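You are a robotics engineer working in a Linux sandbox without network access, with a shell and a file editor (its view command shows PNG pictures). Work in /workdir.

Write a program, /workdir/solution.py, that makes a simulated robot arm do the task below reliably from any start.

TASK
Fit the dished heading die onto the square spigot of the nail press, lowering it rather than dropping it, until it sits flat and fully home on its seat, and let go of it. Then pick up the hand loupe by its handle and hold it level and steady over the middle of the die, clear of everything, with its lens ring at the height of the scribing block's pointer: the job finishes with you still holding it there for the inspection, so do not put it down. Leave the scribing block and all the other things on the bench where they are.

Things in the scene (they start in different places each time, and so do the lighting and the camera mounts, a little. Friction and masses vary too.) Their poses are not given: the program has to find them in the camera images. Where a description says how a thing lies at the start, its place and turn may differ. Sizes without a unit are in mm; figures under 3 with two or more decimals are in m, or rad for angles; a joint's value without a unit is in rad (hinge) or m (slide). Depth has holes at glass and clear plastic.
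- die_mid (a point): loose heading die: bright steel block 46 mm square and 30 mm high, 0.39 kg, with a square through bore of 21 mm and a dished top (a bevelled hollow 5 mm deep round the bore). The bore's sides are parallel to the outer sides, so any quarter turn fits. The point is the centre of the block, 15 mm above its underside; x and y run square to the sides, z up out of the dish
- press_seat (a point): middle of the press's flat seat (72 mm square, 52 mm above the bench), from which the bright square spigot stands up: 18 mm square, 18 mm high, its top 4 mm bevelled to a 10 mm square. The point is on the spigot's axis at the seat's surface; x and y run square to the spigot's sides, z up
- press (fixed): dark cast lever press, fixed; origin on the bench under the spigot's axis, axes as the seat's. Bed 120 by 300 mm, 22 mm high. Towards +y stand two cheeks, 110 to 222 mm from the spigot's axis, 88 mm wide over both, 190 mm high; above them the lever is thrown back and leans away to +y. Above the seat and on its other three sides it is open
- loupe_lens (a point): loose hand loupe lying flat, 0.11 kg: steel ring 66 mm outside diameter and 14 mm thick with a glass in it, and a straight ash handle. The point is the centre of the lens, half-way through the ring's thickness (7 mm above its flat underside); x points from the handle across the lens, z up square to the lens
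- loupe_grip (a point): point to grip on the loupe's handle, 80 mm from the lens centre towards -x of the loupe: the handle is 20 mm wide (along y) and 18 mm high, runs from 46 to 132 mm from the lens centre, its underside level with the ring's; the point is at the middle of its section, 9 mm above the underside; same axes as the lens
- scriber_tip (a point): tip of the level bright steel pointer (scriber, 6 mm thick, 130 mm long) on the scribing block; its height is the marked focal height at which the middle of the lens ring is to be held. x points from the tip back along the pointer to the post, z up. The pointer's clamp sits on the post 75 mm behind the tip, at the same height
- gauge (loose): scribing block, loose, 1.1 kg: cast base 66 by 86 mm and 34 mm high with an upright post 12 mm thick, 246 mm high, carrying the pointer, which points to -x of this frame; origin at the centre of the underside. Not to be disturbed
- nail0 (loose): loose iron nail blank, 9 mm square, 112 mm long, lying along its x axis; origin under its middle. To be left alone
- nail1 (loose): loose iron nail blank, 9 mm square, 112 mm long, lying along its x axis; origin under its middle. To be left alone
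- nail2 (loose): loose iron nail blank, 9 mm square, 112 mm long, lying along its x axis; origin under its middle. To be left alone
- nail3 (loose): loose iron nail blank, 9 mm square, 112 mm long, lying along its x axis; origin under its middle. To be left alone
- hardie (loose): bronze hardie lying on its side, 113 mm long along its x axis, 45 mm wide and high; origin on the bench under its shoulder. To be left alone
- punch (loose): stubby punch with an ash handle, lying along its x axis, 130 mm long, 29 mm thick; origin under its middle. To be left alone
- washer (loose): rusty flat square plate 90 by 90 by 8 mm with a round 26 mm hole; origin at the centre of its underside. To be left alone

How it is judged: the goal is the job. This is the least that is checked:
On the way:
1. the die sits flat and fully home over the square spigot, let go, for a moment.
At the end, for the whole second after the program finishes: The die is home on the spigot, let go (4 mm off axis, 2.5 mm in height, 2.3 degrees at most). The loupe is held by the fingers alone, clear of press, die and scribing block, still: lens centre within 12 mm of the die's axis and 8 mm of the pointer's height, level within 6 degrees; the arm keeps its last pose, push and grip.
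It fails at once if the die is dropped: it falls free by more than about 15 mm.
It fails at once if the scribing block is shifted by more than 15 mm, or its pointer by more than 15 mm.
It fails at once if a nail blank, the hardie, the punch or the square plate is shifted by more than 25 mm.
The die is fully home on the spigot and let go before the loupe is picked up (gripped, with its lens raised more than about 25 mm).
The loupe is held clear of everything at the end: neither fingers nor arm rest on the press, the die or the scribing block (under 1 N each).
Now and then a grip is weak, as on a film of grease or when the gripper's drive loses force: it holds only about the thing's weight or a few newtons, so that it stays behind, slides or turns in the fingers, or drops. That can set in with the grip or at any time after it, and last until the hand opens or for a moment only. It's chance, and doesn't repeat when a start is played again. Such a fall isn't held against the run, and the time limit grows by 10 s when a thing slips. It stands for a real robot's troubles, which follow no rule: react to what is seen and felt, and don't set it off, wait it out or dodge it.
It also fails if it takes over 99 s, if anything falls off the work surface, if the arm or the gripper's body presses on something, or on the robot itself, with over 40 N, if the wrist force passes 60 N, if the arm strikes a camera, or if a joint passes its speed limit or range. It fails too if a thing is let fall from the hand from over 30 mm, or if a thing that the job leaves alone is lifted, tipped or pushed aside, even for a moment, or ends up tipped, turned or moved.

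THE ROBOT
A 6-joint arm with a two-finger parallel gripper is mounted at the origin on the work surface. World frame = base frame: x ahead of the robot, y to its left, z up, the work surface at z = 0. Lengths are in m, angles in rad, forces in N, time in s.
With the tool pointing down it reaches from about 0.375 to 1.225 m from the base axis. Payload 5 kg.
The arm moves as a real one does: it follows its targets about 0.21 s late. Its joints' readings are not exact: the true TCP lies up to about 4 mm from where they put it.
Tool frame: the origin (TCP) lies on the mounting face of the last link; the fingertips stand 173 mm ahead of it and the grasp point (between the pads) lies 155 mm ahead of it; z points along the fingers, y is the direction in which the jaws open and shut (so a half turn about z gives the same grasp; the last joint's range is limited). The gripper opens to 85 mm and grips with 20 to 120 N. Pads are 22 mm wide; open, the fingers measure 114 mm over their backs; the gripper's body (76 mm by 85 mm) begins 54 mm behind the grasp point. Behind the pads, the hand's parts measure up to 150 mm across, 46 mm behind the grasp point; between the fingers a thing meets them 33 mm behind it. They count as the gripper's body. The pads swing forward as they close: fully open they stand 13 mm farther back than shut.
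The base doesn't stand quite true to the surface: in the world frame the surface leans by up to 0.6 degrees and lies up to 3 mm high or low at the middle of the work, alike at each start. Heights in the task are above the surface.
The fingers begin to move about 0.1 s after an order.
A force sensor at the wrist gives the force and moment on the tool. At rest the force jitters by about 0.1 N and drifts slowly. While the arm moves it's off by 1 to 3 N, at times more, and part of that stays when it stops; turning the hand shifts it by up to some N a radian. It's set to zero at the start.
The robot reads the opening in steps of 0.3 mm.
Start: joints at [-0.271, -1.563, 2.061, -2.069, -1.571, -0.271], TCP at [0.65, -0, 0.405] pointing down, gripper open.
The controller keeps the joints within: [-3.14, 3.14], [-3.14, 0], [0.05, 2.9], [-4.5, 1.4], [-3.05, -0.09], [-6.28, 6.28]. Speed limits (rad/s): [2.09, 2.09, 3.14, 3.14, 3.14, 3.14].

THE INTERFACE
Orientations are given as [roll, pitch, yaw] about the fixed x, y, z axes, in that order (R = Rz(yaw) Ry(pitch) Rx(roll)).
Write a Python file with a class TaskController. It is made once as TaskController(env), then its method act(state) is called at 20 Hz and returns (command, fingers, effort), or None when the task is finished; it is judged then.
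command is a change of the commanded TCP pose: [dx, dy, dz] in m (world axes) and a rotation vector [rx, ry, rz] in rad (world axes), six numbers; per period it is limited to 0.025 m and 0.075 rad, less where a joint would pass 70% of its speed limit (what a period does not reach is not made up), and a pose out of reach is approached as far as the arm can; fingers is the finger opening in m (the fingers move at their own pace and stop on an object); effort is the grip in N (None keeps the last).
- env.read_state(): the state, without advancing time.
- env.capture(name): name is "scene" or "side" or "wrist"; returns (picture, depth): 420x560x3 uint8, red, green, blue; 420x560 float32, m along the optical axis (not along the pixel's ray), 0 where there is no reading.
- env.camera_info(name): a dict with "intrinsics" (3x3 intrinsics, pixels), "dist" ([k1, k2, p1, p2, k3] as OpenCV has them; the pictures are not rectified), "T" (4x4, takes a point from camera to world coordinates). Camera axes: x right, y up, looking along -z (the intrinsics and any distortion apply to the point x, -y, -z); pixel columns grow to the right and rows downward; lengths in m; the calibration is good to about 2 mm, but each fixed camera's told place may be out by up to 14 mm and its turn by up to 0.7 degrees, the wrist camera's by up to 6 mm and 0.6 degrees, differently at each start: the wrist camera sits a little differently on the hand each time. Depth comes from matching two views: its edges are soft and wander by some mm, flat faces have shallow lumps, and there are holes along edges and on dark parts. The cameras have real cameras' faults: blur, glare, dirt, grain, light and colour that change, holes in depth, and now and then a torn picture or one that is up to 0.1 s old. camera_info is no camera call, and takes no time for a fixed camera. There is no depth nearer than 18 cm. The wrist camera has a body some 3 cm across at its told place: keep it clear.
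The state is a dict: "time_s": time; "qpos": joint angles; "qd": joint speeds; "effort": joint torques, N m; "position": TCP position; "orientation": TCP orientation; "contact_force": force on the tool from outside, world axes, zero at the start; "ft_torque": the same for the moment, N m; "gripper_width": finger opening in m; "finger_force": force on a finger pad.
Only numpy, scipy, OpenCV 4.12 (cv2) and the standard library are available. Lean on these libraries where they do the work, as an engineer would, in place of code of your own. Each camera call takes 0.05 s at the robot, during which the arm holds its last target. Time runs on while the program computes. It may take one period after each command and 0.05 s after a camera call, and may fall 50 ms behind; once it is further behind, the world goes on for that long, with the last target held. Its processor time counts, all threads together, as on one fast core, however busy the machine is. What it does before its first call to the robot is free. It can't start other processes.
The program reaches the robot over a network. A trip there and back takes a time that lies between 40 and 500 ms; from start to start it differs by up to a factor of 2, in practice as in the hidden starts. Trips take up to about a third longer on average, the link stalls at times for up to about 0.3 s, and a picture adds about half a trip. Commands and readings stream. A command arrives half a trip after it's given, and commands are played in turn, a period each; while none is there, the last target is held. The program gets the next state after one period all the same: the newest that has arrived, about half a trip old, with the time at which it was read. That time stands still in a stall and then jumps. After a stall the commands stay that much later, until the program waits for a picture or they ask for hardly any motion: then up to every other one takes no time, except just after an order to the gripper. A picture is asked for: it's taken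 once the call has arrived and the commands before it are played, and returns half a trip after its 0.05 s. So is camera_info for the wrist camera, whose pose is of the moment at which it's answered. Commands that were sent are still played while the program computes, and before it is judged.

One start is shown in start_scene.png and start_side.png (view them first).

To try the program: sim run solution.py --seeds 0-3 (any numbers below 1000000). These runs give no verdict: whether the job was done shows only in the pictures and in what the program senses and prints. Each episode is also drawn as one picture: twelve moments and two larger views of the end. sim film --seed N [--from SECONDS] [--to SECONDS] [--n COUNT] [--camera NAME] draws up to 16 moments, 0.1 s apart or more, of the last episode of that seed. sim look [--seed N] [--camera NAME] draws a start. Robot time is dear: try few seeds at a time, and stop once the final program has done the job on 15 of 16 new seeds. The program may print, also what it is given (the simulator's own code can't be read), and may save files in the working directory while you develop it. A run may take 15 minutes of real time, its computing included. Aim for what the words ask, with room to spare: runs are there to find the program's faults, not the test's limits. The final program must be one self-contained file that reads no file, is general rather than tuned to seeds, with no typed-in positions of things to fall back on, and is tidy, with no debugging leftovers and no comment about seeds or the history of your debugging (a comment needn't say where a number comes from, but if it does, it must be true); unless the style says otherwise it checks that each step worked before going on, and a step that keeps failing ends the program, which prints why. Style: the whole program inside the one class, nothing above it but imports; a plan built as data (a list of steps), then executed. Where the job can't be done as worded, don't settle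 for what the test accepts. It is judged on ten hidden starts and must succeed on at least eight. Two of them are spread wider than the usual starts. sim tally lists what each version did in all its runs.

View /workdir/start_scene.png

View /workdir/start_side.png

```bash
cd /workdir; ls -la; sim --help; sim run --help; sim look --help; sim film --help; nproc; python3 -c "import cv2,scipy,numpy;print(cv2.__version__,scipy.__version__,numpy.__version__)"; python3 -c "import matplotlib"
```

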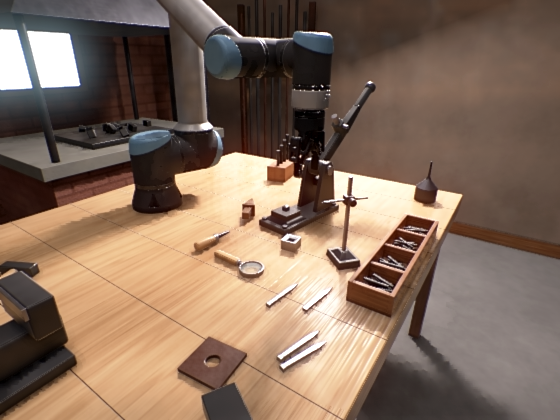

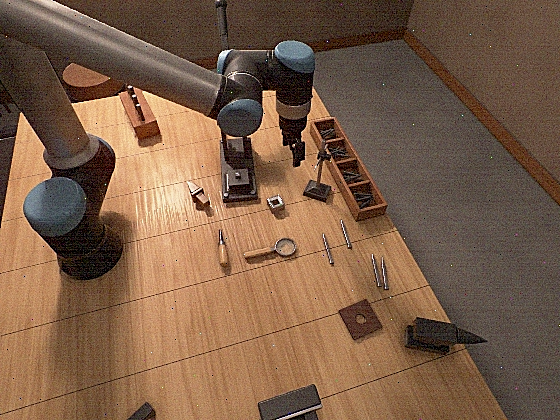

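```text
total 852
drwxr-xr-x  3 agent agent   4096 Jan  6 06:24 .
drwxr-xr-x 23 root  root    4096 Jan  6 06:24 ..
drwxr-xr-x  2 agent agent   4096 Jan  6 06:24 pics
-rw-r--r--  1 agent agent 298428 Jan  1  1970 start_scene.png
-rw-r--r--  1 agent agent 558395 Jan  1  1970 start_side.png
usage: sim [-h] {run,look,film,tally} ...

positional arguments:
  {run,look,film,tally}

options:
  -h, --help            show this help message and exit
usage: sim run [-h] [--seeds SEEDS] [--film] program

positional arguments:
  program

options:
  -h, --help     show this help message and exit
  --seeds SEEDS
  --film
usage: sim look [-h] [--seed SEED] [--camera CAMERA]

options:
  -h, --help       show this help message and exit
  --seed SEED
  --camera CAMERA
usage: sim film [-h] [--seed SEED] [--from START] [--to STOP] [--n N]
                [--camera CAMERA]

options:
  -h, --help       show this help message and exit
  --seed SEED
  --from START
  --to STOP
  --n N
  --camera CAMERA
4
4.12.0 1.16.1 2.3.5
Traceback (most recent call last):
  File "<string>", line 1, in <module>
    import matplotlib
ModuleNotFoundError: No module named 'matplotlib'
```

```bash
cd /workdir; for s in 1 2 3 4 5 6; do sim look --seed $s --camera side; done; sim look --seed 1 --camera wrist; sim look --seed 1; ls pics; sim tally
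```

```text
picture: /workdir/pics/look_1.png
picture: /workdir/pics/look_2.png
picture: /workdir/pics/look_3.png
picture: /workdir/pics/look_4.png
picture: /workdir/pics/look_5.png
picture: /workdir/pics/look_6.png
picture: /workdir/pics/look_7.png
picture: /workdir/pics/look_8.png
look_1.png
look_2.png
look_3.png
look_4.png
look_5.png
look_6.png
look_7.png
look_8.png
no runs yet
```

```bash
cd /workdir; python3 -c "
import cv2,numpy as np
ims=[cv2.imread(f'pics/look_{i}.png') for i in range(1,9)]
print([i.shape for i in ims])
ims=[cv2.resize(i,(560,420)) for i in ims]
cv2.imwrite('m.png',np.vstack([np.hstack(ims[0:3]),np.hstack(ims[3:6]),np.hstack(ims[6:8]+[ims[7]*0])]))"
```

View /workdir/m.png

```text
[(420, 560, 3), (420, 560, 3), (420, 560, 3), (420, 560, 3), (420, 560, 3), (420, 560, 3), (420, 560, 3), (420, 560, 3)]
```

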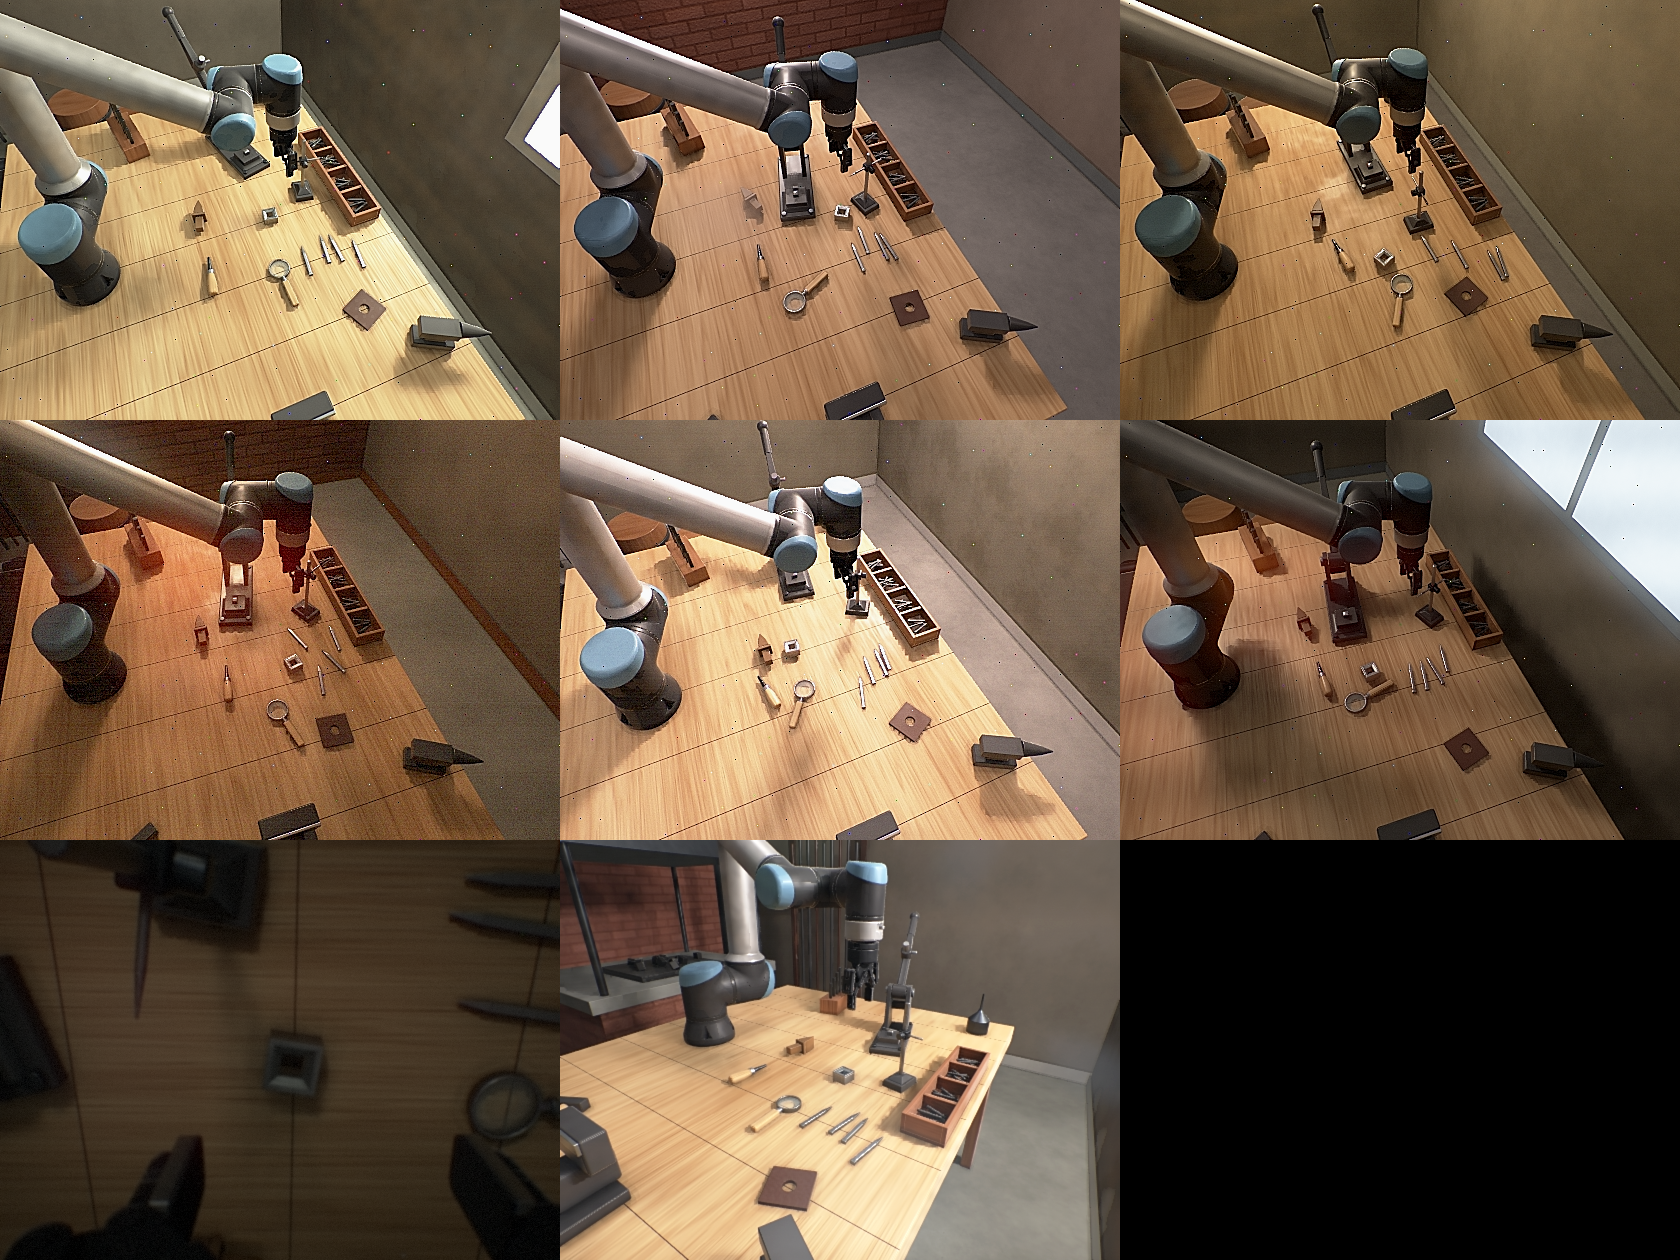

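```bash
cd /workdir; mkdir -p data; cat > probe.py <<'E'
import numpy as np, pickle, time, os
from scipy.spatial.transform import Rotation as Rot
class TaskController:
    def __init__(s, env):
        s.env=env; s.g=s.run(); s.log=[]; s.shots=[]
    def act(s, st):
        s.st=st; s.log.append(st)
        try: return next(s.g)
        except StopIteration:
            n=len(os.listdir('/workdir/data'))
            pickle.dump((s.log,s.shots),open(f'/workdir/data/p{n}.pkl','wb')); return None
    def shot(s,n):
        t=s.env.read_state()['time_s']
        im,d=s.env.capture(n); t1=s.env.read_state()['time_s']; ci=s.env.camera_info(n)
        st=s.env.read_state()
        print(n,t,t1,st['time_s'])
        s.shots.append((n,im,d,ci,st))
    def move(s,p,yaw=0):
        R=Rot.from_euler('z',yaw)*s.R0
        dp=np.array(p)-s.p; dr=(R*s.R.inv()).as_rotvec()
        n=int(max(np.linalg.norm(dp)/0.012,np.linalg.norm(dr)/0.04,6))
        u=np.linspace(0,1,n+1); u=np.diff(u*u*(3-2*u))
        for a in u: yield np.r_[dp*a,dr*a],0.085,40
        s.p=np.array(p); s.R=R
        for i in range(14): yield np.zeros(6),0.085,40
    def run(s):
        print(s.st)
        s.p=np.array(s.st['position']); s.R=s.R0=Rot.from_euler('xyz',s.st['orientation'])
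        for n in ['scene','side','wrist']: s.shot(n); print(s.shots[-1][3])
        yield from s.move([0.65,0,0.52]); s.shot('wrist')
        yield from s.move([0.58,-0.15,0.52]); s.shot('wrist'); s.shot('side'); s.shot('scene')
E
sim run probe.py --seeds 1-2
```

```text
seed 1: ran (6.95 s)
  peaks (forces smoothed over 0.04 s; joint_speed as a share of its limit): {'wrist_N': 1.9, 'joint_speed': 0.26}
  printed:
    {'time_s': 0.0, 'qpos': array([-0.27099907, -1.56329756,  2.06120077, -2.06880343, -1.57079923,
           -0.27099755]), 'qd': array([-0.00015955,  0.00013389, -0.00067999,  0.00024337,  0.00067863,
            0.00037405]), 'effort': array([  0.46288544, -42.77386461, -41.09073507,  -4.15040811,
             0.05751493,   0.06288391]), 'position': array([ 6.50003241e-01, -2.51381683e-06,  4.04744553e-01]), 'orientation': array([ 3.14156204e+00, -9.93215658e-05, -1.51645991e-06]), 'contact_force': array([0., 0., 0.]), 'ft_torque': array([0.00988546, 0.00658993, 0.00372495]), 'finger_force': 0.0, 'gripper_width': 0.08534399999999999}
    scene 0.0 0.2583 0.2583
    {'intrinsics': array([[344.4525 ,   0.     , 272.12375],
           [  0.     , 343.56   , 211.46875],
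           [  0.     ,   0.     ,   1.     ]]), 'dist': array([-0.05142,  0.05377, -0.00019,  0.00067, -0.01749]), 'T': array([[ 0.83260927, -0.24711639,  0.49567661,  1.06374482],
           [ 0.55365107,  0.34671741, -0.75713772, -0.76043802],
           [ 0.01524143,  0.90483177,  0.42549638,  0.50734599],
           [ 0.        ,  0.        ,  0.        ,  1.        ]])}
    side 0.2583 0.625 0.625
    {'intrinsics': array([[378.09916667,   0.        , 283.57166667],
           [  0.        , 377.62083333, 209.75083333],
           [  0.        ,   0.        ,   1.        ]]), 'dist': array([-0.0562 ,  0.06441,  0.0006 ,  0.00081, -0.02084]), 'T': array([[ 0.92831995,  0.29688539, -0.22378815,  0.36420369],
           [-0.37162006,  0.72320325, -0.58213021, -0.74869065],
           [-0.01098163,  0.62356725,  0.78169258,  1.02087494],
           [ 0.        ,  0.        ,  0.        ,  1.        ]])}
    wrist 0.625 0.975 1.175
    {'intrinsics': array([[427.98      ,   0.        , 285.68333333],
           [  0.        , 427.98      , 206.65333333],
           [  0.        ,   0.        ,   1.        ]]), 'dist': array([0., 0., 0., 0., 0.]), 'T': array([[ 2.68342148e-04,  9.50584572e-01,  3.10465617e-01,
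             7.30322924e-01],
           [-9.99999959e-01,  2.87305737e-04, -1.53519878e-05,
             1.73028524e-02],
           [-1.03791916e-04, -3.10465600e-01,  9.50584610e-01,
             3.73025859e-01],
           [ 0.00000000e+00,  0.00000000e+00,  0.00000000e+00,
             1.00000000e+00]])}
    wrist 2.3167 2.6917 2.9
    wrist 4.25 4.625 4.8333
    side 4.8333 5.1917 5.1917
    scene 5.1917 5.55 5.55
seed 2: ran (5.77 s)
  peaks (forces smoothed over 0.04 s; joint_speed as a share of its limit): {'wrist_N': 1.9, 'joint_speed': 0.27}
  printed:
    {'time_s': 0.0, 'qpos': array([-0.27099234, -1.56329739,  2.06120398, -2.06879892, -1.57080467,
           -0.27099354]), 'qd': array([-0.00024286, -0.00028321,  0.0003153 ,  0.00051221,  0.00035493,
           -0.00070008]), 'effort': array([ 4.48487311e-01, -4.28333768e+01, -4.11267886e+01, -4.16178038e+00,
           -1.09645423e-02, -4.86200708e-02]), 'position': array([6.50001396e-01, 1.71417688e-06, 4.04741906e-01]), 'orientation': array([ 3.14155891e+00, -9.02586032e-05,  1.20118619e-06]), 'contact_force': array([0., 0., 0.]), 'ft_torque': array([-0.00015175,  0.00143614,  0.00108299]), 'finger_force': 0.0, 'gripper_width': 0.08534399999999999}
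    scene 0.0 0.1667 0.1667
    {'intrinsics': array([[344.4525 ,   0.     , 272.12375],
           [  0.     , 343.56   , 211.46875],
           [  0.     ,   0.     ,   1.     ]]), 'dist': array([-0.05142,  0.05377, -0.00019,  0.00067, -0.01749]), 'T': array([[ 0.82072373, -0.25224848,  0.51262389,  1.07404583],
           [ 0.57111754,  0.38642297, -0.72422513, -0.72864928],
           [-0.01540496,  0.88715725,  0.46121004,  0.53115727],
           [ 0.        ,  0.        ,  0.        ,  1.        ]])}
    side 0.1667 0.3917 0.3917
    {'intrinsics': array([[378.09916667,   0.        , 283.57166667],
           [  0.        , 377.62083333, 209.75083333],
           [  0.        ,   0.        ,   1.        ]]), 'dist': array([-0.0562 ,  0.06441,  0.0006 ,  0.00081, -0.02084]), 'T': array([[ 0.92926558,  0.27898834, -0.24213837,  0.36250649],
           [-0.36880589,  0.73819313, -0.56484787, -0.73972522],
           [ 0.02115891,  0.61419574,  0.78887001,  1.04399304],
           [ 0.        ,  0.        ,  0.        ,  1.        ]])}
    wrist 0.3917 0.6167 0.7417
    {'intrinsics': array([[427.98      ,   0.        , 285.68333333],
           [  0.        , 427.98      , 206.65333333],
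           [  0.        ,   0.        ,   1.        ]]), 'dist': array([0., 0., 0., 0., 0.]), 'T': array([[ 2.68352819e-04,  9.50584532e-01,  3.10465739e-01,
             7.30325631e-01],
           [-9.99999959e-01,  2.87299478e-04, -1.52984100e-05,
             1.73121325e-02],
           [-1.03739076e-04, -3.10465722e-01,  9.50584570e-01,
             3.73019036e-01],
           [ 0.00000000e+00,  0.00000000e+00,  0.00000000e+00,
             1.00000000e+00]])}
    wrist 1.8917 2.125 2.2417
    wrist 3.5917 3.825 3.95
    side 3.95 4.175 4.175
    scene 4.175 4.4083 4.4083
seed 1 drawn, picture: /workdir/pics/film_2_1.png
seed 2 drawn, picture: /workdir/pics/film_2_2.png
2 run
```

```bash
cd /workdir; cat > v.py <<'E'
import pickle,sys,cv2,numpy as np
def cloud(d,ci):
    K=ci['intrinsics'];h,w=d.shape
    u,v=np.meshgrid(np.arange(w),np.arange(h))
    n=cv2.undistortPoints(np.stack([u,v],-1).reshape(-1,1,2).astype(np.float32),K,ci['dist']).reshape(h,w,2)
    P=np.stack([n[...,0]*d,-n[...,1]*d,-d],-1)
    return P@ci['T'][:3,:3].T+ci['T'][:3,3]
def hv(z,ok,lo=-0.01,hi=0.1):
    c=cv2.applyColorMap(np.uint8(np.clip((z-lo)/(hi-lo),0,1)*255),cv2.COLORMAP_TURBO); c[~ok]=0; return c
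if __name__=='__main__':
    log,shots=pickle.load(open(sys.argv[1],'rb'))
    rows=[]
    for n,im,d,ci,st in shots:
        P=cloud(d,ci); rows.append(np.vstack([im[...,::-1],hv(P[...,2],d>0)]))
    idx=[int(a) for a in sys.argv[2:]]
    cv2.imwrite('m.png',np.hstack([rows[i] for i in idx]))
E
python3 v.py data/p0.pkl 2 3 4; cp m.png m1.png; python3 v.py data/p1.pkl 0 1 3; cp m.png m2.png
```

View /workdir/m1.png

View /workdir/m2.png

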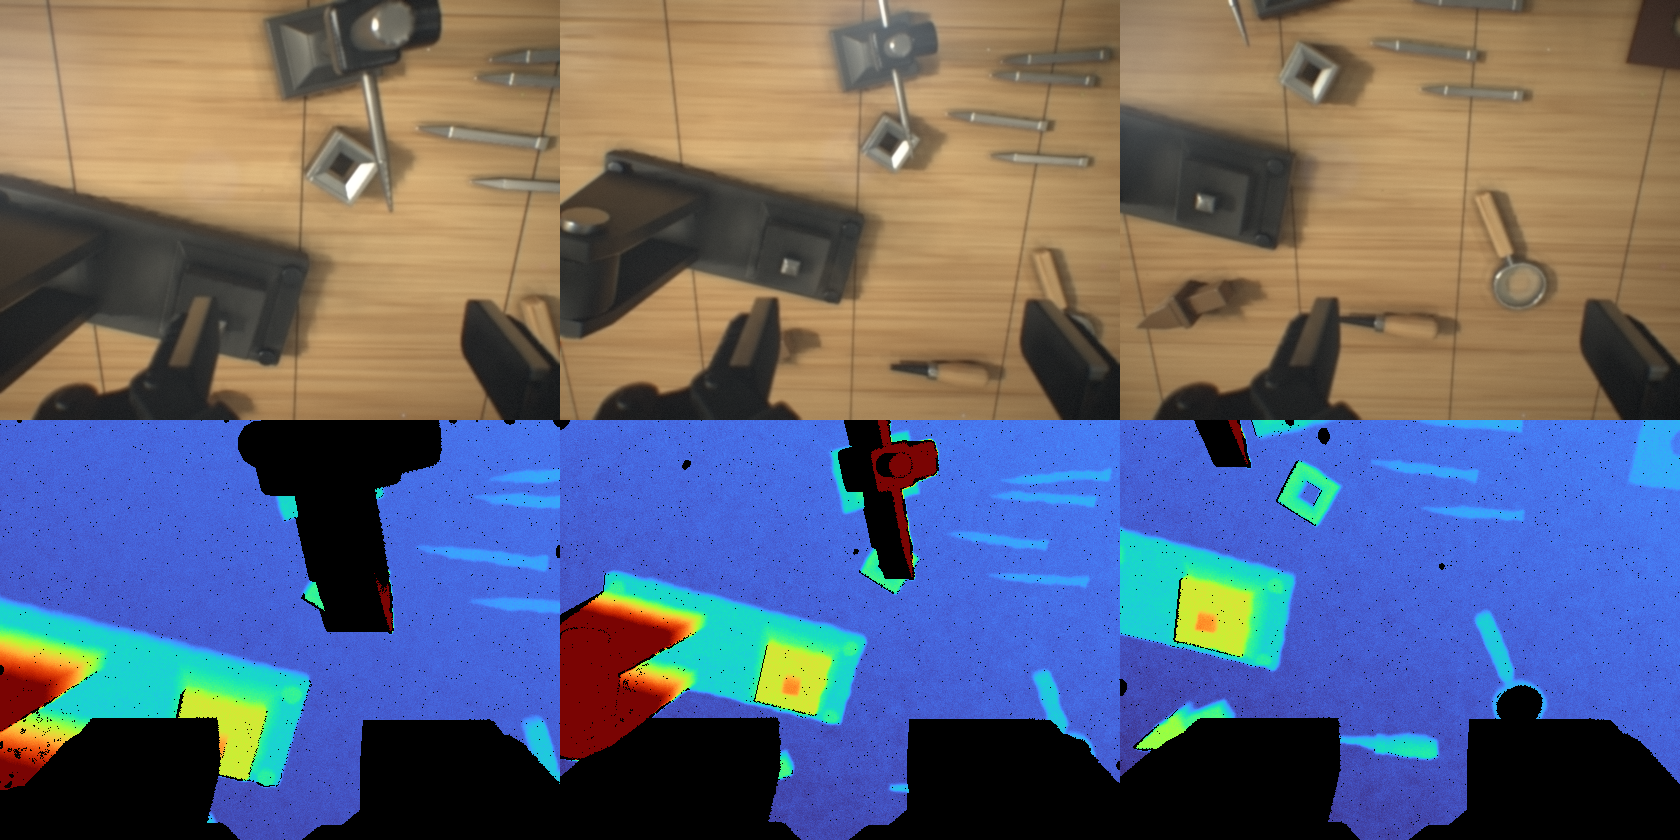

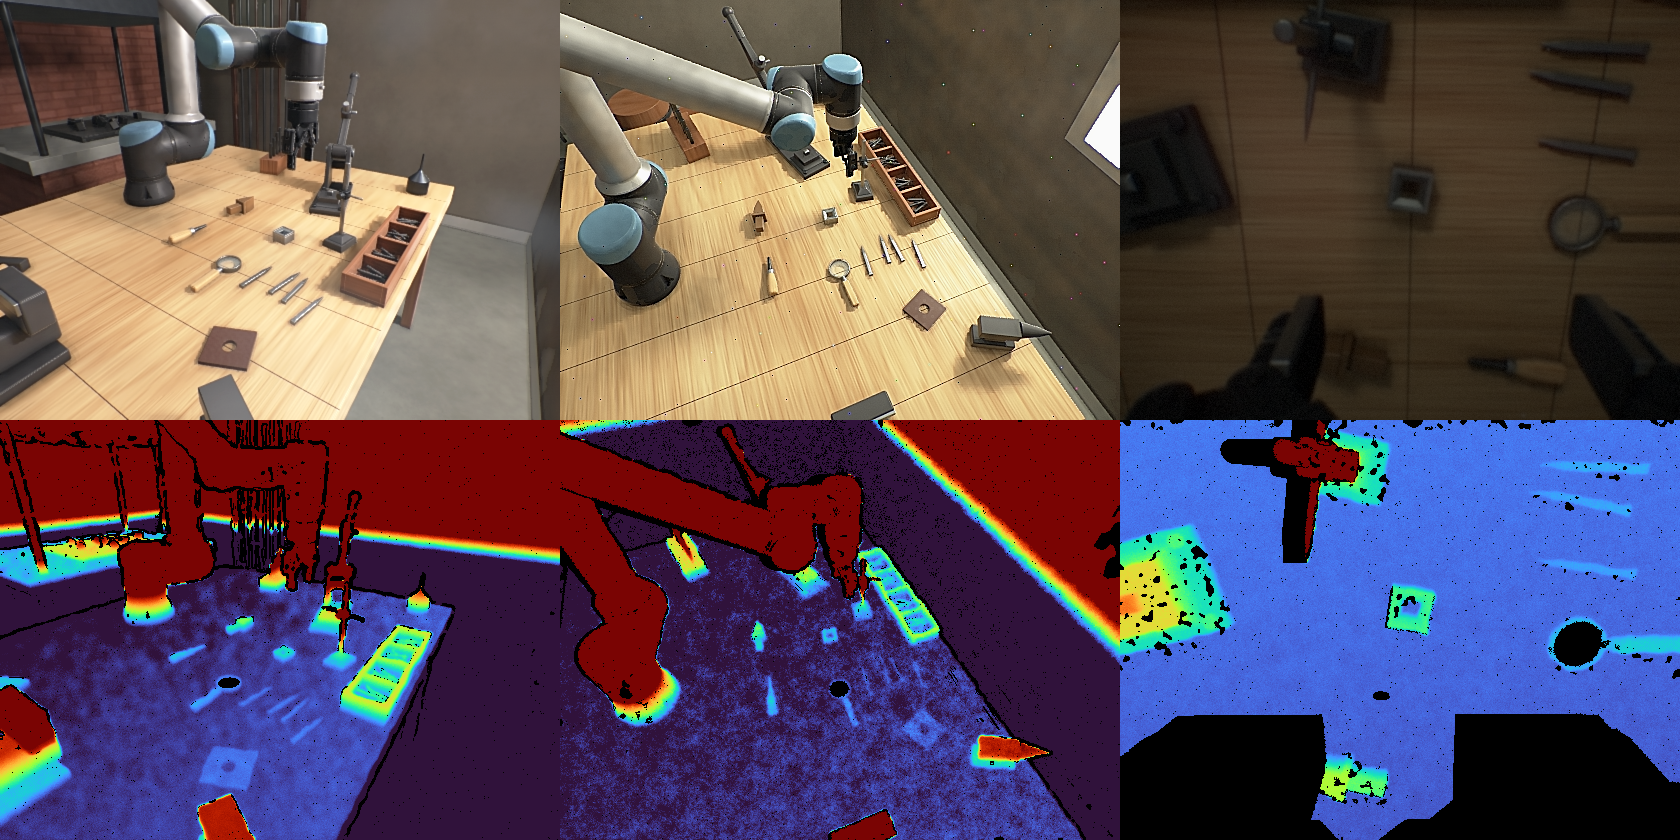

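```bash
cd /workdir; cat > a.py <<'E'
from v import *
rows=[]
for f in ['data/p0.pkl','data/p1.pkl']:
    log,shots=pickle.load(open(f,'rb'))
    Ps=[]
    for n,im,d,ci,st in shots:
        P=cloud(d,ci)[d>0]
        m=(abs(P[:,2])<0.02)&(P[:,0]>0.3)&(P[:,0]<0.85)&(abs(P[:,1])<0.4); Q=P[m]
        for t in [0.02,0.006,0.003,0.003]:
            A=np.c_[Q[:,0]-.65,Q[:,1],np.ones(len(Q))]
            if t==0.02: c=np.array([0,0,np.median(Q[:,2])])
            k=abs(A@c-Q[:,2])<t; c=np.linalg.lstsq(A[k],Q[k,2],rcond=None)[0]
        print(n,np.round(c*1000,2),np.std((A@c-Q[:,2])[k])*1000)
        Ps.append(P)
    P=np.vstack(Ps[3:]); P=P[(P[:,0]>0.35)&(P[:,0]<1)&(abs(P[:,1])<0.6)&(P[:,2]>-0.02)]
    P=P[np.argsort(P[:,2])]
    a=np.zeros((700,1200,3),np.uint8); b=np.zeros((700,1200,3),np.uint8)
    col=hv(P[:,2][None],np.ones((1,len(P)),bool),0,0.5)[0]
    a[((1-P[:,0])*1000).astype(int),((0.6-P[:,1])*1000).astype(int).clip(0,1199)]=col
    b[((0.65-P[:,2])*1000).astype(int).clip(0,699),((0.6-P[:,1])*1000).astype(int).clip(0,1199)]=col
    rows.append(np.vstack([a,b])[:,:1000])
cv2.imwrite('m.png',np.hstack(rows))
for s in log[10:40]: print(round(s['time_s'],3),s['position'].round(4),s['contact_force'].round(2),s['ft_torque'].round(3))
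E
python3 a.py
```

View /workdir/m.png

```text
scene [8.91 7.13 2.3 ] 1.346269537158883
side [17.44  0.97  3.73] 1.6257871715823682
wrist [13.02 -6.44  2.77] 0.8192636938111119
wrist [13.01 -6.36  3.47] 0.9649232270167505
wrist [13.92 -7.51  3.22] 0.9657699478760463
side [17.94  1.27  3.68] 1.6183723465259925
scene [8.74 6.83 2.38] 1.337941991561645
scene [11.13  0.57 -3.16] 1.3024475955058699
side [ 3.44 -7.07 -7.86] 1.6176799887401176
wrist [10.24  1.2   3.93] 0.8092802965742733
wrist [10.41  1.15  4.55] 0.9619979032266078
wrist [11.02 -0.14  5.19] 0.9544631286206533
side [ 2.94 -6.4  -7.61] 1.6121495112570396
scene [11.87  1.3  -3.  ] 1.3405296861673246
1.675 [ 6.502e-01 -1.000e-04  4.252e-01] [-0.8   0.48 -1.91] [ 0.003 -0.004  0.004]
1.725 [ 6.505e-01 -2.000e-04  4.376e-01] [-0.56 -0.04 -1.43] [-0.001  0.007  0.004]
1.775 [ 6.508e-01 -2.000e-04  4.518e-01] [-0.48  0.49 -0.64] [-0.003  0.001  0.007]
1.825 [ 6.511e-01 -3.000e-04  4.668e-01] [0.35 0.66 1.09] [-0.003 -0.023  0.011]
1.875 [ 6.512e-01 -3.000e-04  4.809e-01] [0.5  0.57 2.05] [-0.012 -0.016  0.002]
1.925 [ 6.512e-01 -3.000e-04  4.928e-01] [0.64 0.02 2.08] [-0.004 -0.02  -0.001]
1.975 [ 6.510e-01 -3.000e-04  5.017e-01] [0.11 0.23 1.67] [ 0.002 -0.006  0.008]
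2.025 [ 6.507e-01 -2.000e-04  5.080e-01] [-0.01  0.08  0.94] [-0.005 -0.    -0.   ]
2.075 [ 6.505e-01 -1.000e-04  5.121e-01] [0.31 0.05 0.53] [0.005 0.01  0.003]
2.125 [ 6.504e-01 -1.000e-04  5.149e-01] [0.01 0.21 0.51] [0.003 0.025 0.002]
2.175 [ 6.502e-01 -1.000e-04  5.167e-01] [0.27 0.56 0.22] [-0.     0.012  0.002]
2.225 [ 0.6501 -0.      0.5179] [0.61 0.4  0.27] [-0.006  0.003 -0.015]
2.275 [ 0.6501 -0.      0.5186] [0.36 0.22 0.22] [-0.012  0.008  0.   ]
2.317 [ 0.6501 -0.      0.519 ] [0.26 0.47 0.1 ] [ 0.002 -0.008 -0.009]
2.958 [ 0.65 -0.    0.52] [-0.22  0.33 -0.11] [ 0.01  -0.001  0.006]
3.008 [ 0.65 -0.    0.52] [-0.04  0.37 -0.19] [0.001 0.018 0.006]
3.058 [ 0.65 -0.    0.52] [ 0.2   0.17 -0.08] [0.009 0.008 0.007]
3.108 [ 0.65 -0.    0.52] [-0.04  0.39 -0.34] [-0.    -0.008  0.005]
3.158 [ 0.65 -0.    0.52] [ 0.04  0.23 -0.39] [ 0.017 -0.004  0.021]
3.2 [ 6.499e-01 -2.000e-04  5.200e-01] [ 0.33  0.78 -0.24] [ 0.045 -0.032  0.021]
3.25 [ 0.6496 -0.001   0.52  ] [ 0.88  1.36 -0.5 ] [ 0.111 -0.054  0.012]
3.308 [ 0.6482 -0.0039  0.52  ] [ 0.53  2.   -0.3 ] [ 0.18  -0.097  0.015]
3.358 [ 0.646  -0.0088  0.52  ] [ 0.05  1.87 -0.21] [ 0.214 -0.095 -0.001]
3.408 [ 0.6427 -0.0162  0.52  ] [1.14 1.02 0.22] [ 0.147 -0.062  0.009]
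3.458 [ 0.6384 -0.0257  0.52  ] [0.54 1.15 0.43] [ 0.17  -0.085 -0.001]
3.508 [ 0.6333 -0.0372  0.52  ] [-0.33  1.46  0.13] [ 0.159 -0.063  0.009]
3.55 [ 0.6285 -0.048   0.5201] [ 0.4   1.43 -0.37] [ 0.113 -0.059  0.019]
3.608 [ 0.621  -0.0647  0.5201] [ 0.33  0.74 -1.  ] [ 0.038 -0.027 -0.001]
3.658 [ 0.6143 -0.0795  0.5202] [-0.06  0.07 -0.85] [-0.015  0.002  0.024]
3.708 [ 0.6075 -0.0941  0.5202] [ 0.04 -0.24 -0.34] [-0.079  0.035  0.013]
```

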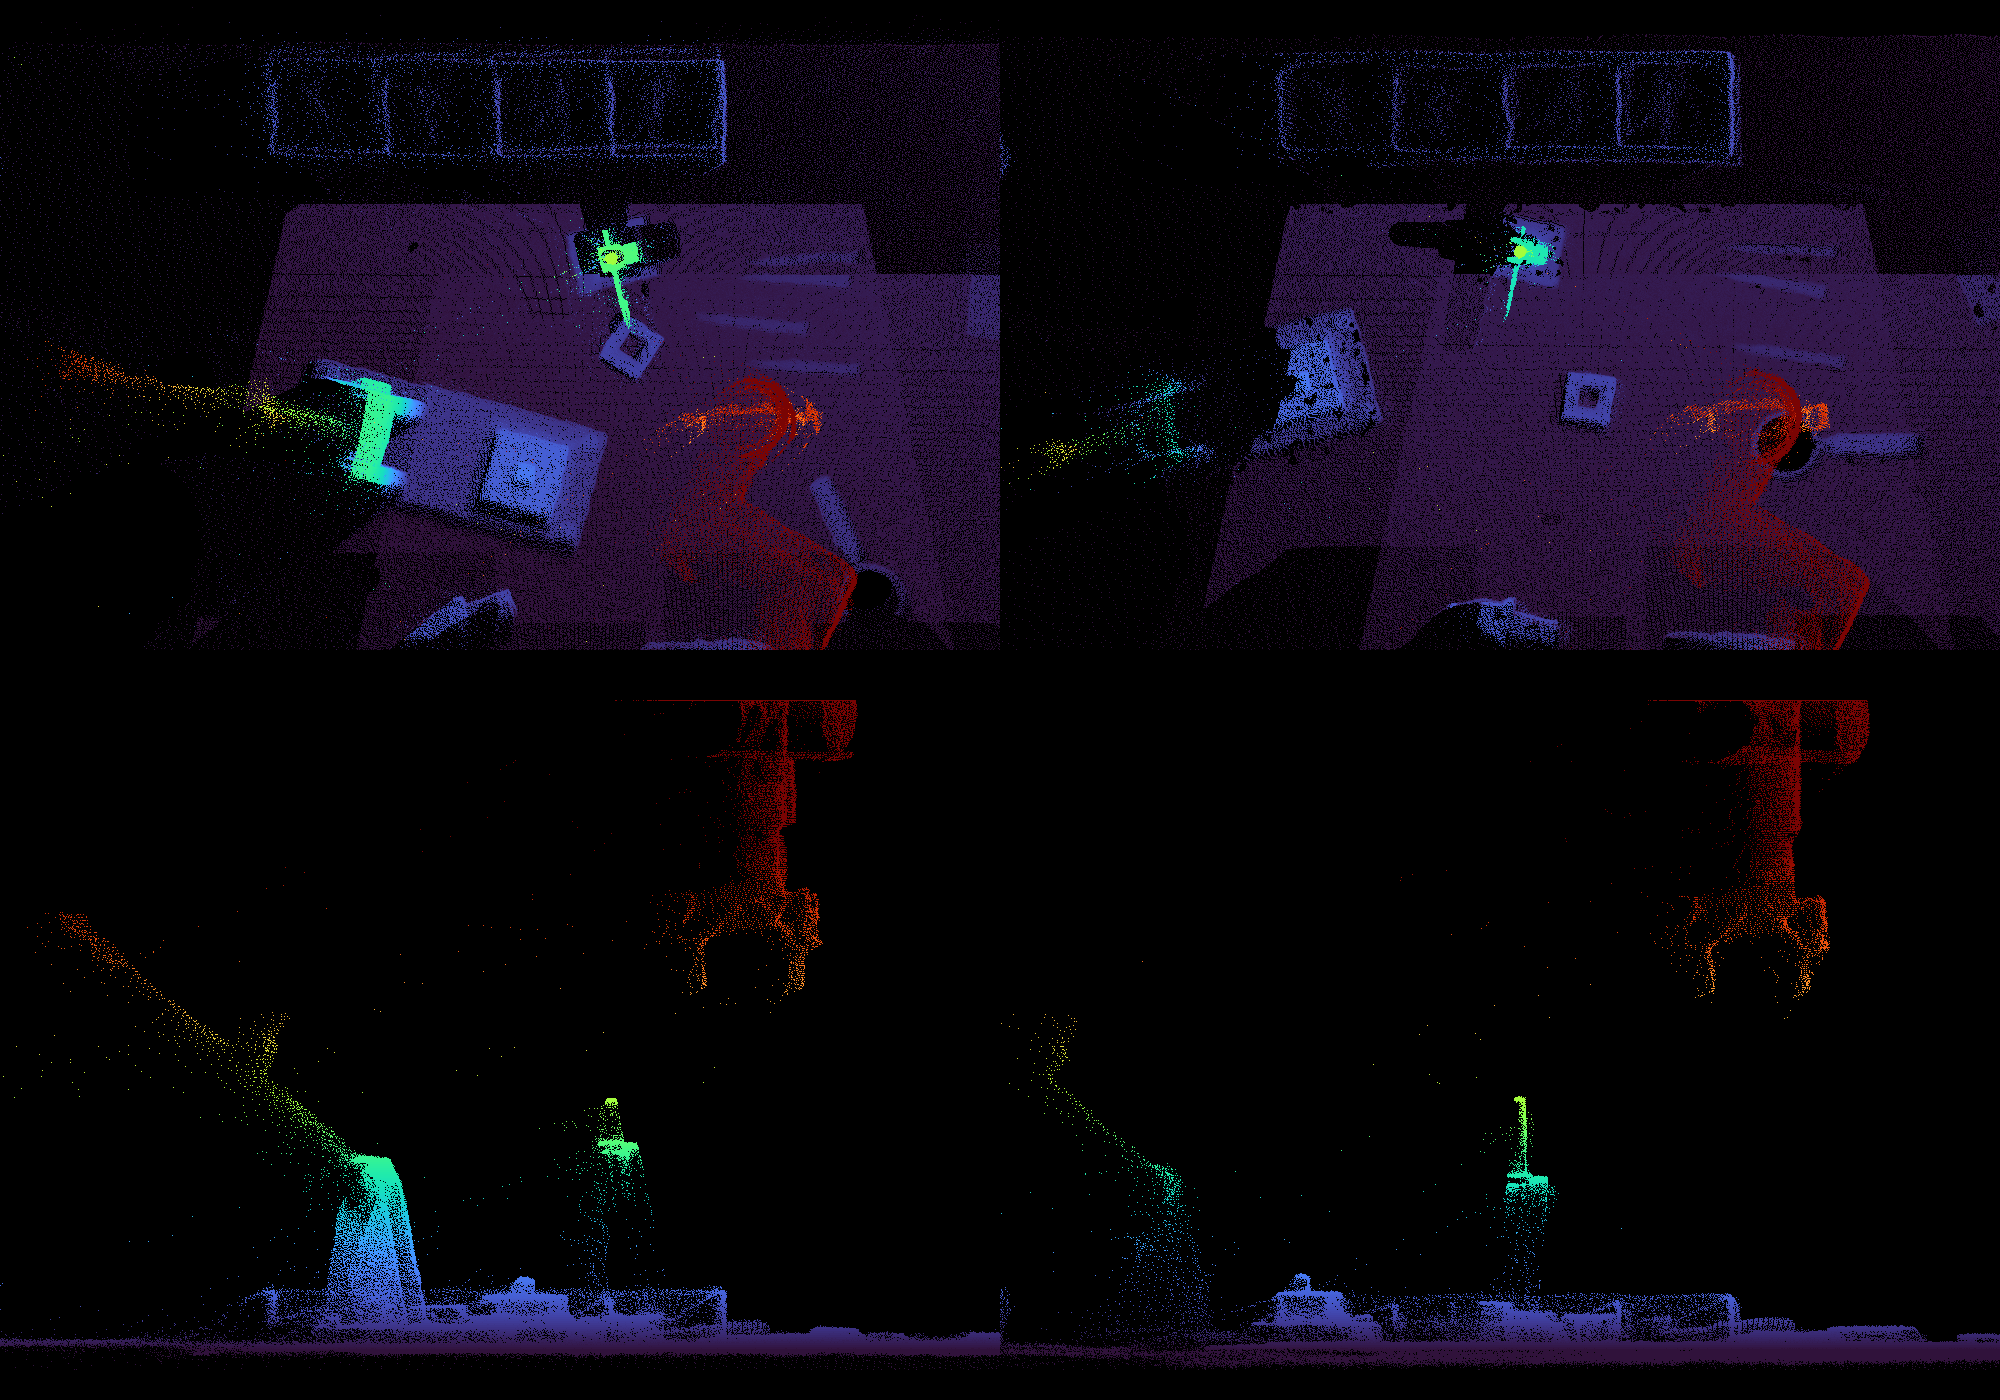

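```bash
cd /workdir; python3 - <<'E'
s=open('probe.py').read()
i=s.index("        for n in ['scene'")
s=s[:i]+'''        s.shot('wrist')
        yield from s.move([0.65,0,0.47])
        for y in (0.2,0,-0.2):
            yield from s.move([0.68,y,0.6]); s.shot('wrist')
        if TOUCH:
            yield from s.move([0.42,-0.38,0.4]); yield from s.move([0.42,-0.38,0.19])
            for i in range(20): yield np.zeros(6),0.04,40
            f0=s.st['contact_force'].copy(); z=0.19
            while s.st['contact_force'][2]-f0[2]<3 and z>0.16:
                z-=0.00025; yield np.array([0,0,-0.00025,0,0,0]),0.04,40
            for i in range(16):
                print(round(s.st['time_s'],2),round(z,4),s.st['position'].round(4),(s.st['contact_force']-f0).round(1),s.st['gripper_width'])
                yield np.zeros(6),0.04,40
'''
s=s.replace("        print(s.st)\n","").replace("f'/workdir/data/p{n}.pkl'","f'/workdir/data/s{np.random.default_rng().integers(1e6)}_{int(s.shots[0][2].sum())}.pkl'")
open('probe.py','w').write(s.replace('TOUCH','False'));open('probe2.py','w').write(s.replace('TOUCH','True'))
E
sim run probe2.py --seeds 1-2; sim run probe.py --seeds 3-8 | grep -v wrist; ls -tr data
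```

```text
seed 1: stopped at 16.62 s: the force at the wrist passed 60 N (16.62 s)
  peaks (forces smoothed over 0.04 s; joint_speed as a share of its limit): {'wrist_N': 61.19, 'joint_speed': 0.26}
  printed:
    wrist 0.0 0.2583 0.4583
    wrist 3.1583 3.525 3.7333
    wrist 5.2333 5.6 5.8
    wrist 7.2917 7.6667 7.875
    16.38 0.1715 [ 0.42   -0.38    0.1737] [-3.3  3.4 10.8] 0.039984
    16.43 0.1715 [ 0.42   -0.3801  0.1736] [-6.1  7.4 20.1] 0.039984
    16.48 0.1715 [ 0.42   -0.3801  0.1735] [-9.8 12.1 31.3] 0.039984
seed 2: stopped at 15.72 s: the force at the wrist passed 60 N (15.72 s)
  peaks (forces smoothed over 0.04 s; joint_speed as a share of its limit): {'wrist_N': 60.99, 'joint_speed': 0.26}
  printed:
    wrist 0.0 0.1667 0.2833
    wrist 2.9833 3.2167 3.3417
    wrist 4.8417 5.075 5.2
    wrist 6.7 6.9333 7.05
    15.45 0.172 [ 0.42   -0.38    0.1737] [-2.5  2.9  9. ] 0.039984
    15.5 0.172 [ 0.42   -0.3801  0.1736] [-5.6  7.2 18.4] 0.039984
    15.55 0.172 [ 0.42   -0.3801  0.1735] [-8.9 11.6 29.3] 0.039984
    15.6 0.172 [ 0.4201 -0.3801  0.1734] [-12.7  15.9  40.3] 0.039984
    15.65 0.172 [ 0.4201 -0.3801  0.1734] [-15.6  20.   50.4] 0.039984
seed 1 drawn, picture: /workdir/pics/film_4_1.png
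seed 2 drawn, picture: /workdir/pics/film_4_2.png
2 run
seed 3: ran (8.87 s)
  printed:
seed 4: ran (9.03 s)
  printed:
seed 5: ran (9.33 s)
  printed:
seed 6: ran (9.2 s)
  printed:
seed 7: ran (8.99 s)
  printed:
seed 8: ran (8.46 s)
  printed:
seed 3 drawn, picture: /workdir/pics/film_10_3.png
seed 4 drawn, picture: /workdir/pics/film_10_4.png
seed 5 drawn, picture: /workdir/pics/film_10_5.png
seed 6 drawn, picture: /workdir/pics/film_10_6.png
seed 7 drawn, picture: /workdir/pics/film_10_7.png
seed 8 drawn, picture: /workdir/pics/film_10_8.png
6 run
p0.pkl
p1.pkl
s75908_65302.pkl
s204140_61197.pkl
s944946_60357.pkl
s497240_56972.pkl
s776604_61851.pkl
s142113_63675.pkl
```

```bash
cd /workdir; cat > a.py <<'E'
from v import *
import glob,os
rows=[]
for f in sorted(glob.glob('data/s*.pkl'),key=os.path.getmtime):
    log,shots=pickle.load(open(f,'rb'))
    Ps=[];o=''
    for n,im,d,ci,st in shots:
        k=np.ones((3,3),np.uint8)
        rng=cv2.dilate(d,k)-cv2.erode(np.where(d>0,d,9).astype('f4'),k)
        P=cloud(d,ci)[(d>0)&(rng<0.012)]
        m=(abs(P[:,2])<0.02)&(P[:,0]>0.3)&(P[:,0]<0.85)&(abs(P[:,1])<0.5); Q=P[m]
        for t in [0.02,0.006,0.003,0.003]:
            A=np.c_[Q[:,0]-.65,Q[:,1],np.ones(len(Q))]
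            if t==0.02: c=np.array([0,0,np.median(Q[:,2])])
            k=abs(A@c-Q[:,2])<t; c=np.linalg.lstsq(A[k],Q[k,2],rcond=None)[0]
        o+=str(np.round(c*1000,1))
        P[:,2]-=np.c_[P[:,0]-.65,P[:,1],np.ones(len(P))]@c
        Ps.append(P)
    print(f,o)
    P=np.vstack(Ps[1:]); P=P[(P[:,0]>0.3)&(P[:,0]<0.9)&(abs(P[:,1])<0.6)&(P[:,2]>-0.02)]
    P=P[np.argsort(P[:,2])]
    a=np.zeros((450,900,3),np.uint8)
    col=hv(np.sqrt(P[:,2].clip(0))[None],np.ones((1,len(P)),bool),0,0.55)[0]
    a[((.9-P[:,0])*749).astype(int),((0.6-P[:,1])*749).astype(int)]=col
    rows.append(a)
cv2.imwrite('m.png',np.hstack([np.vstack(rows[:3]),np.vstack(rows[3:])]))
E
python3 a.py
```

View /workdir/m.png

```text
data/s75908_65302.pkl [9.8 2.  7.5][8.4 3.2 7. ][9.8 2.1 8.4][10.3  0.7  9.6]
data/s204140_61197.pkl [10.   3.1  3.6][9.  4.4 1.9][10.   3.1  3.5][10.8  1.9  4.9]
data/s944946_60357.pkl [13.3 -2.4 -2.7][12.1 -1.3 -4.1][13.1 -2.3 -3.5][13.8 -3.8 -3.3]
data/s497240_56972.pkl [10.   1.  -4.1][ 8.9  2.  -5.7][10.   1.1 -4.5][10.9 -0.3 -3.6]
data/s776604_61851.pkl [ 6.9 -3.   2.5][ 5.8 -1.9  2. ][ 6.8 -3.   2.4][ 7.4 -4.2  2.6]
data/s142113_63675.pkl [11.2 -6.8  3.4][10.1 -5.7  3.9][11.2 -6.8  3.6][11.8 -8.1  2.9]
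```

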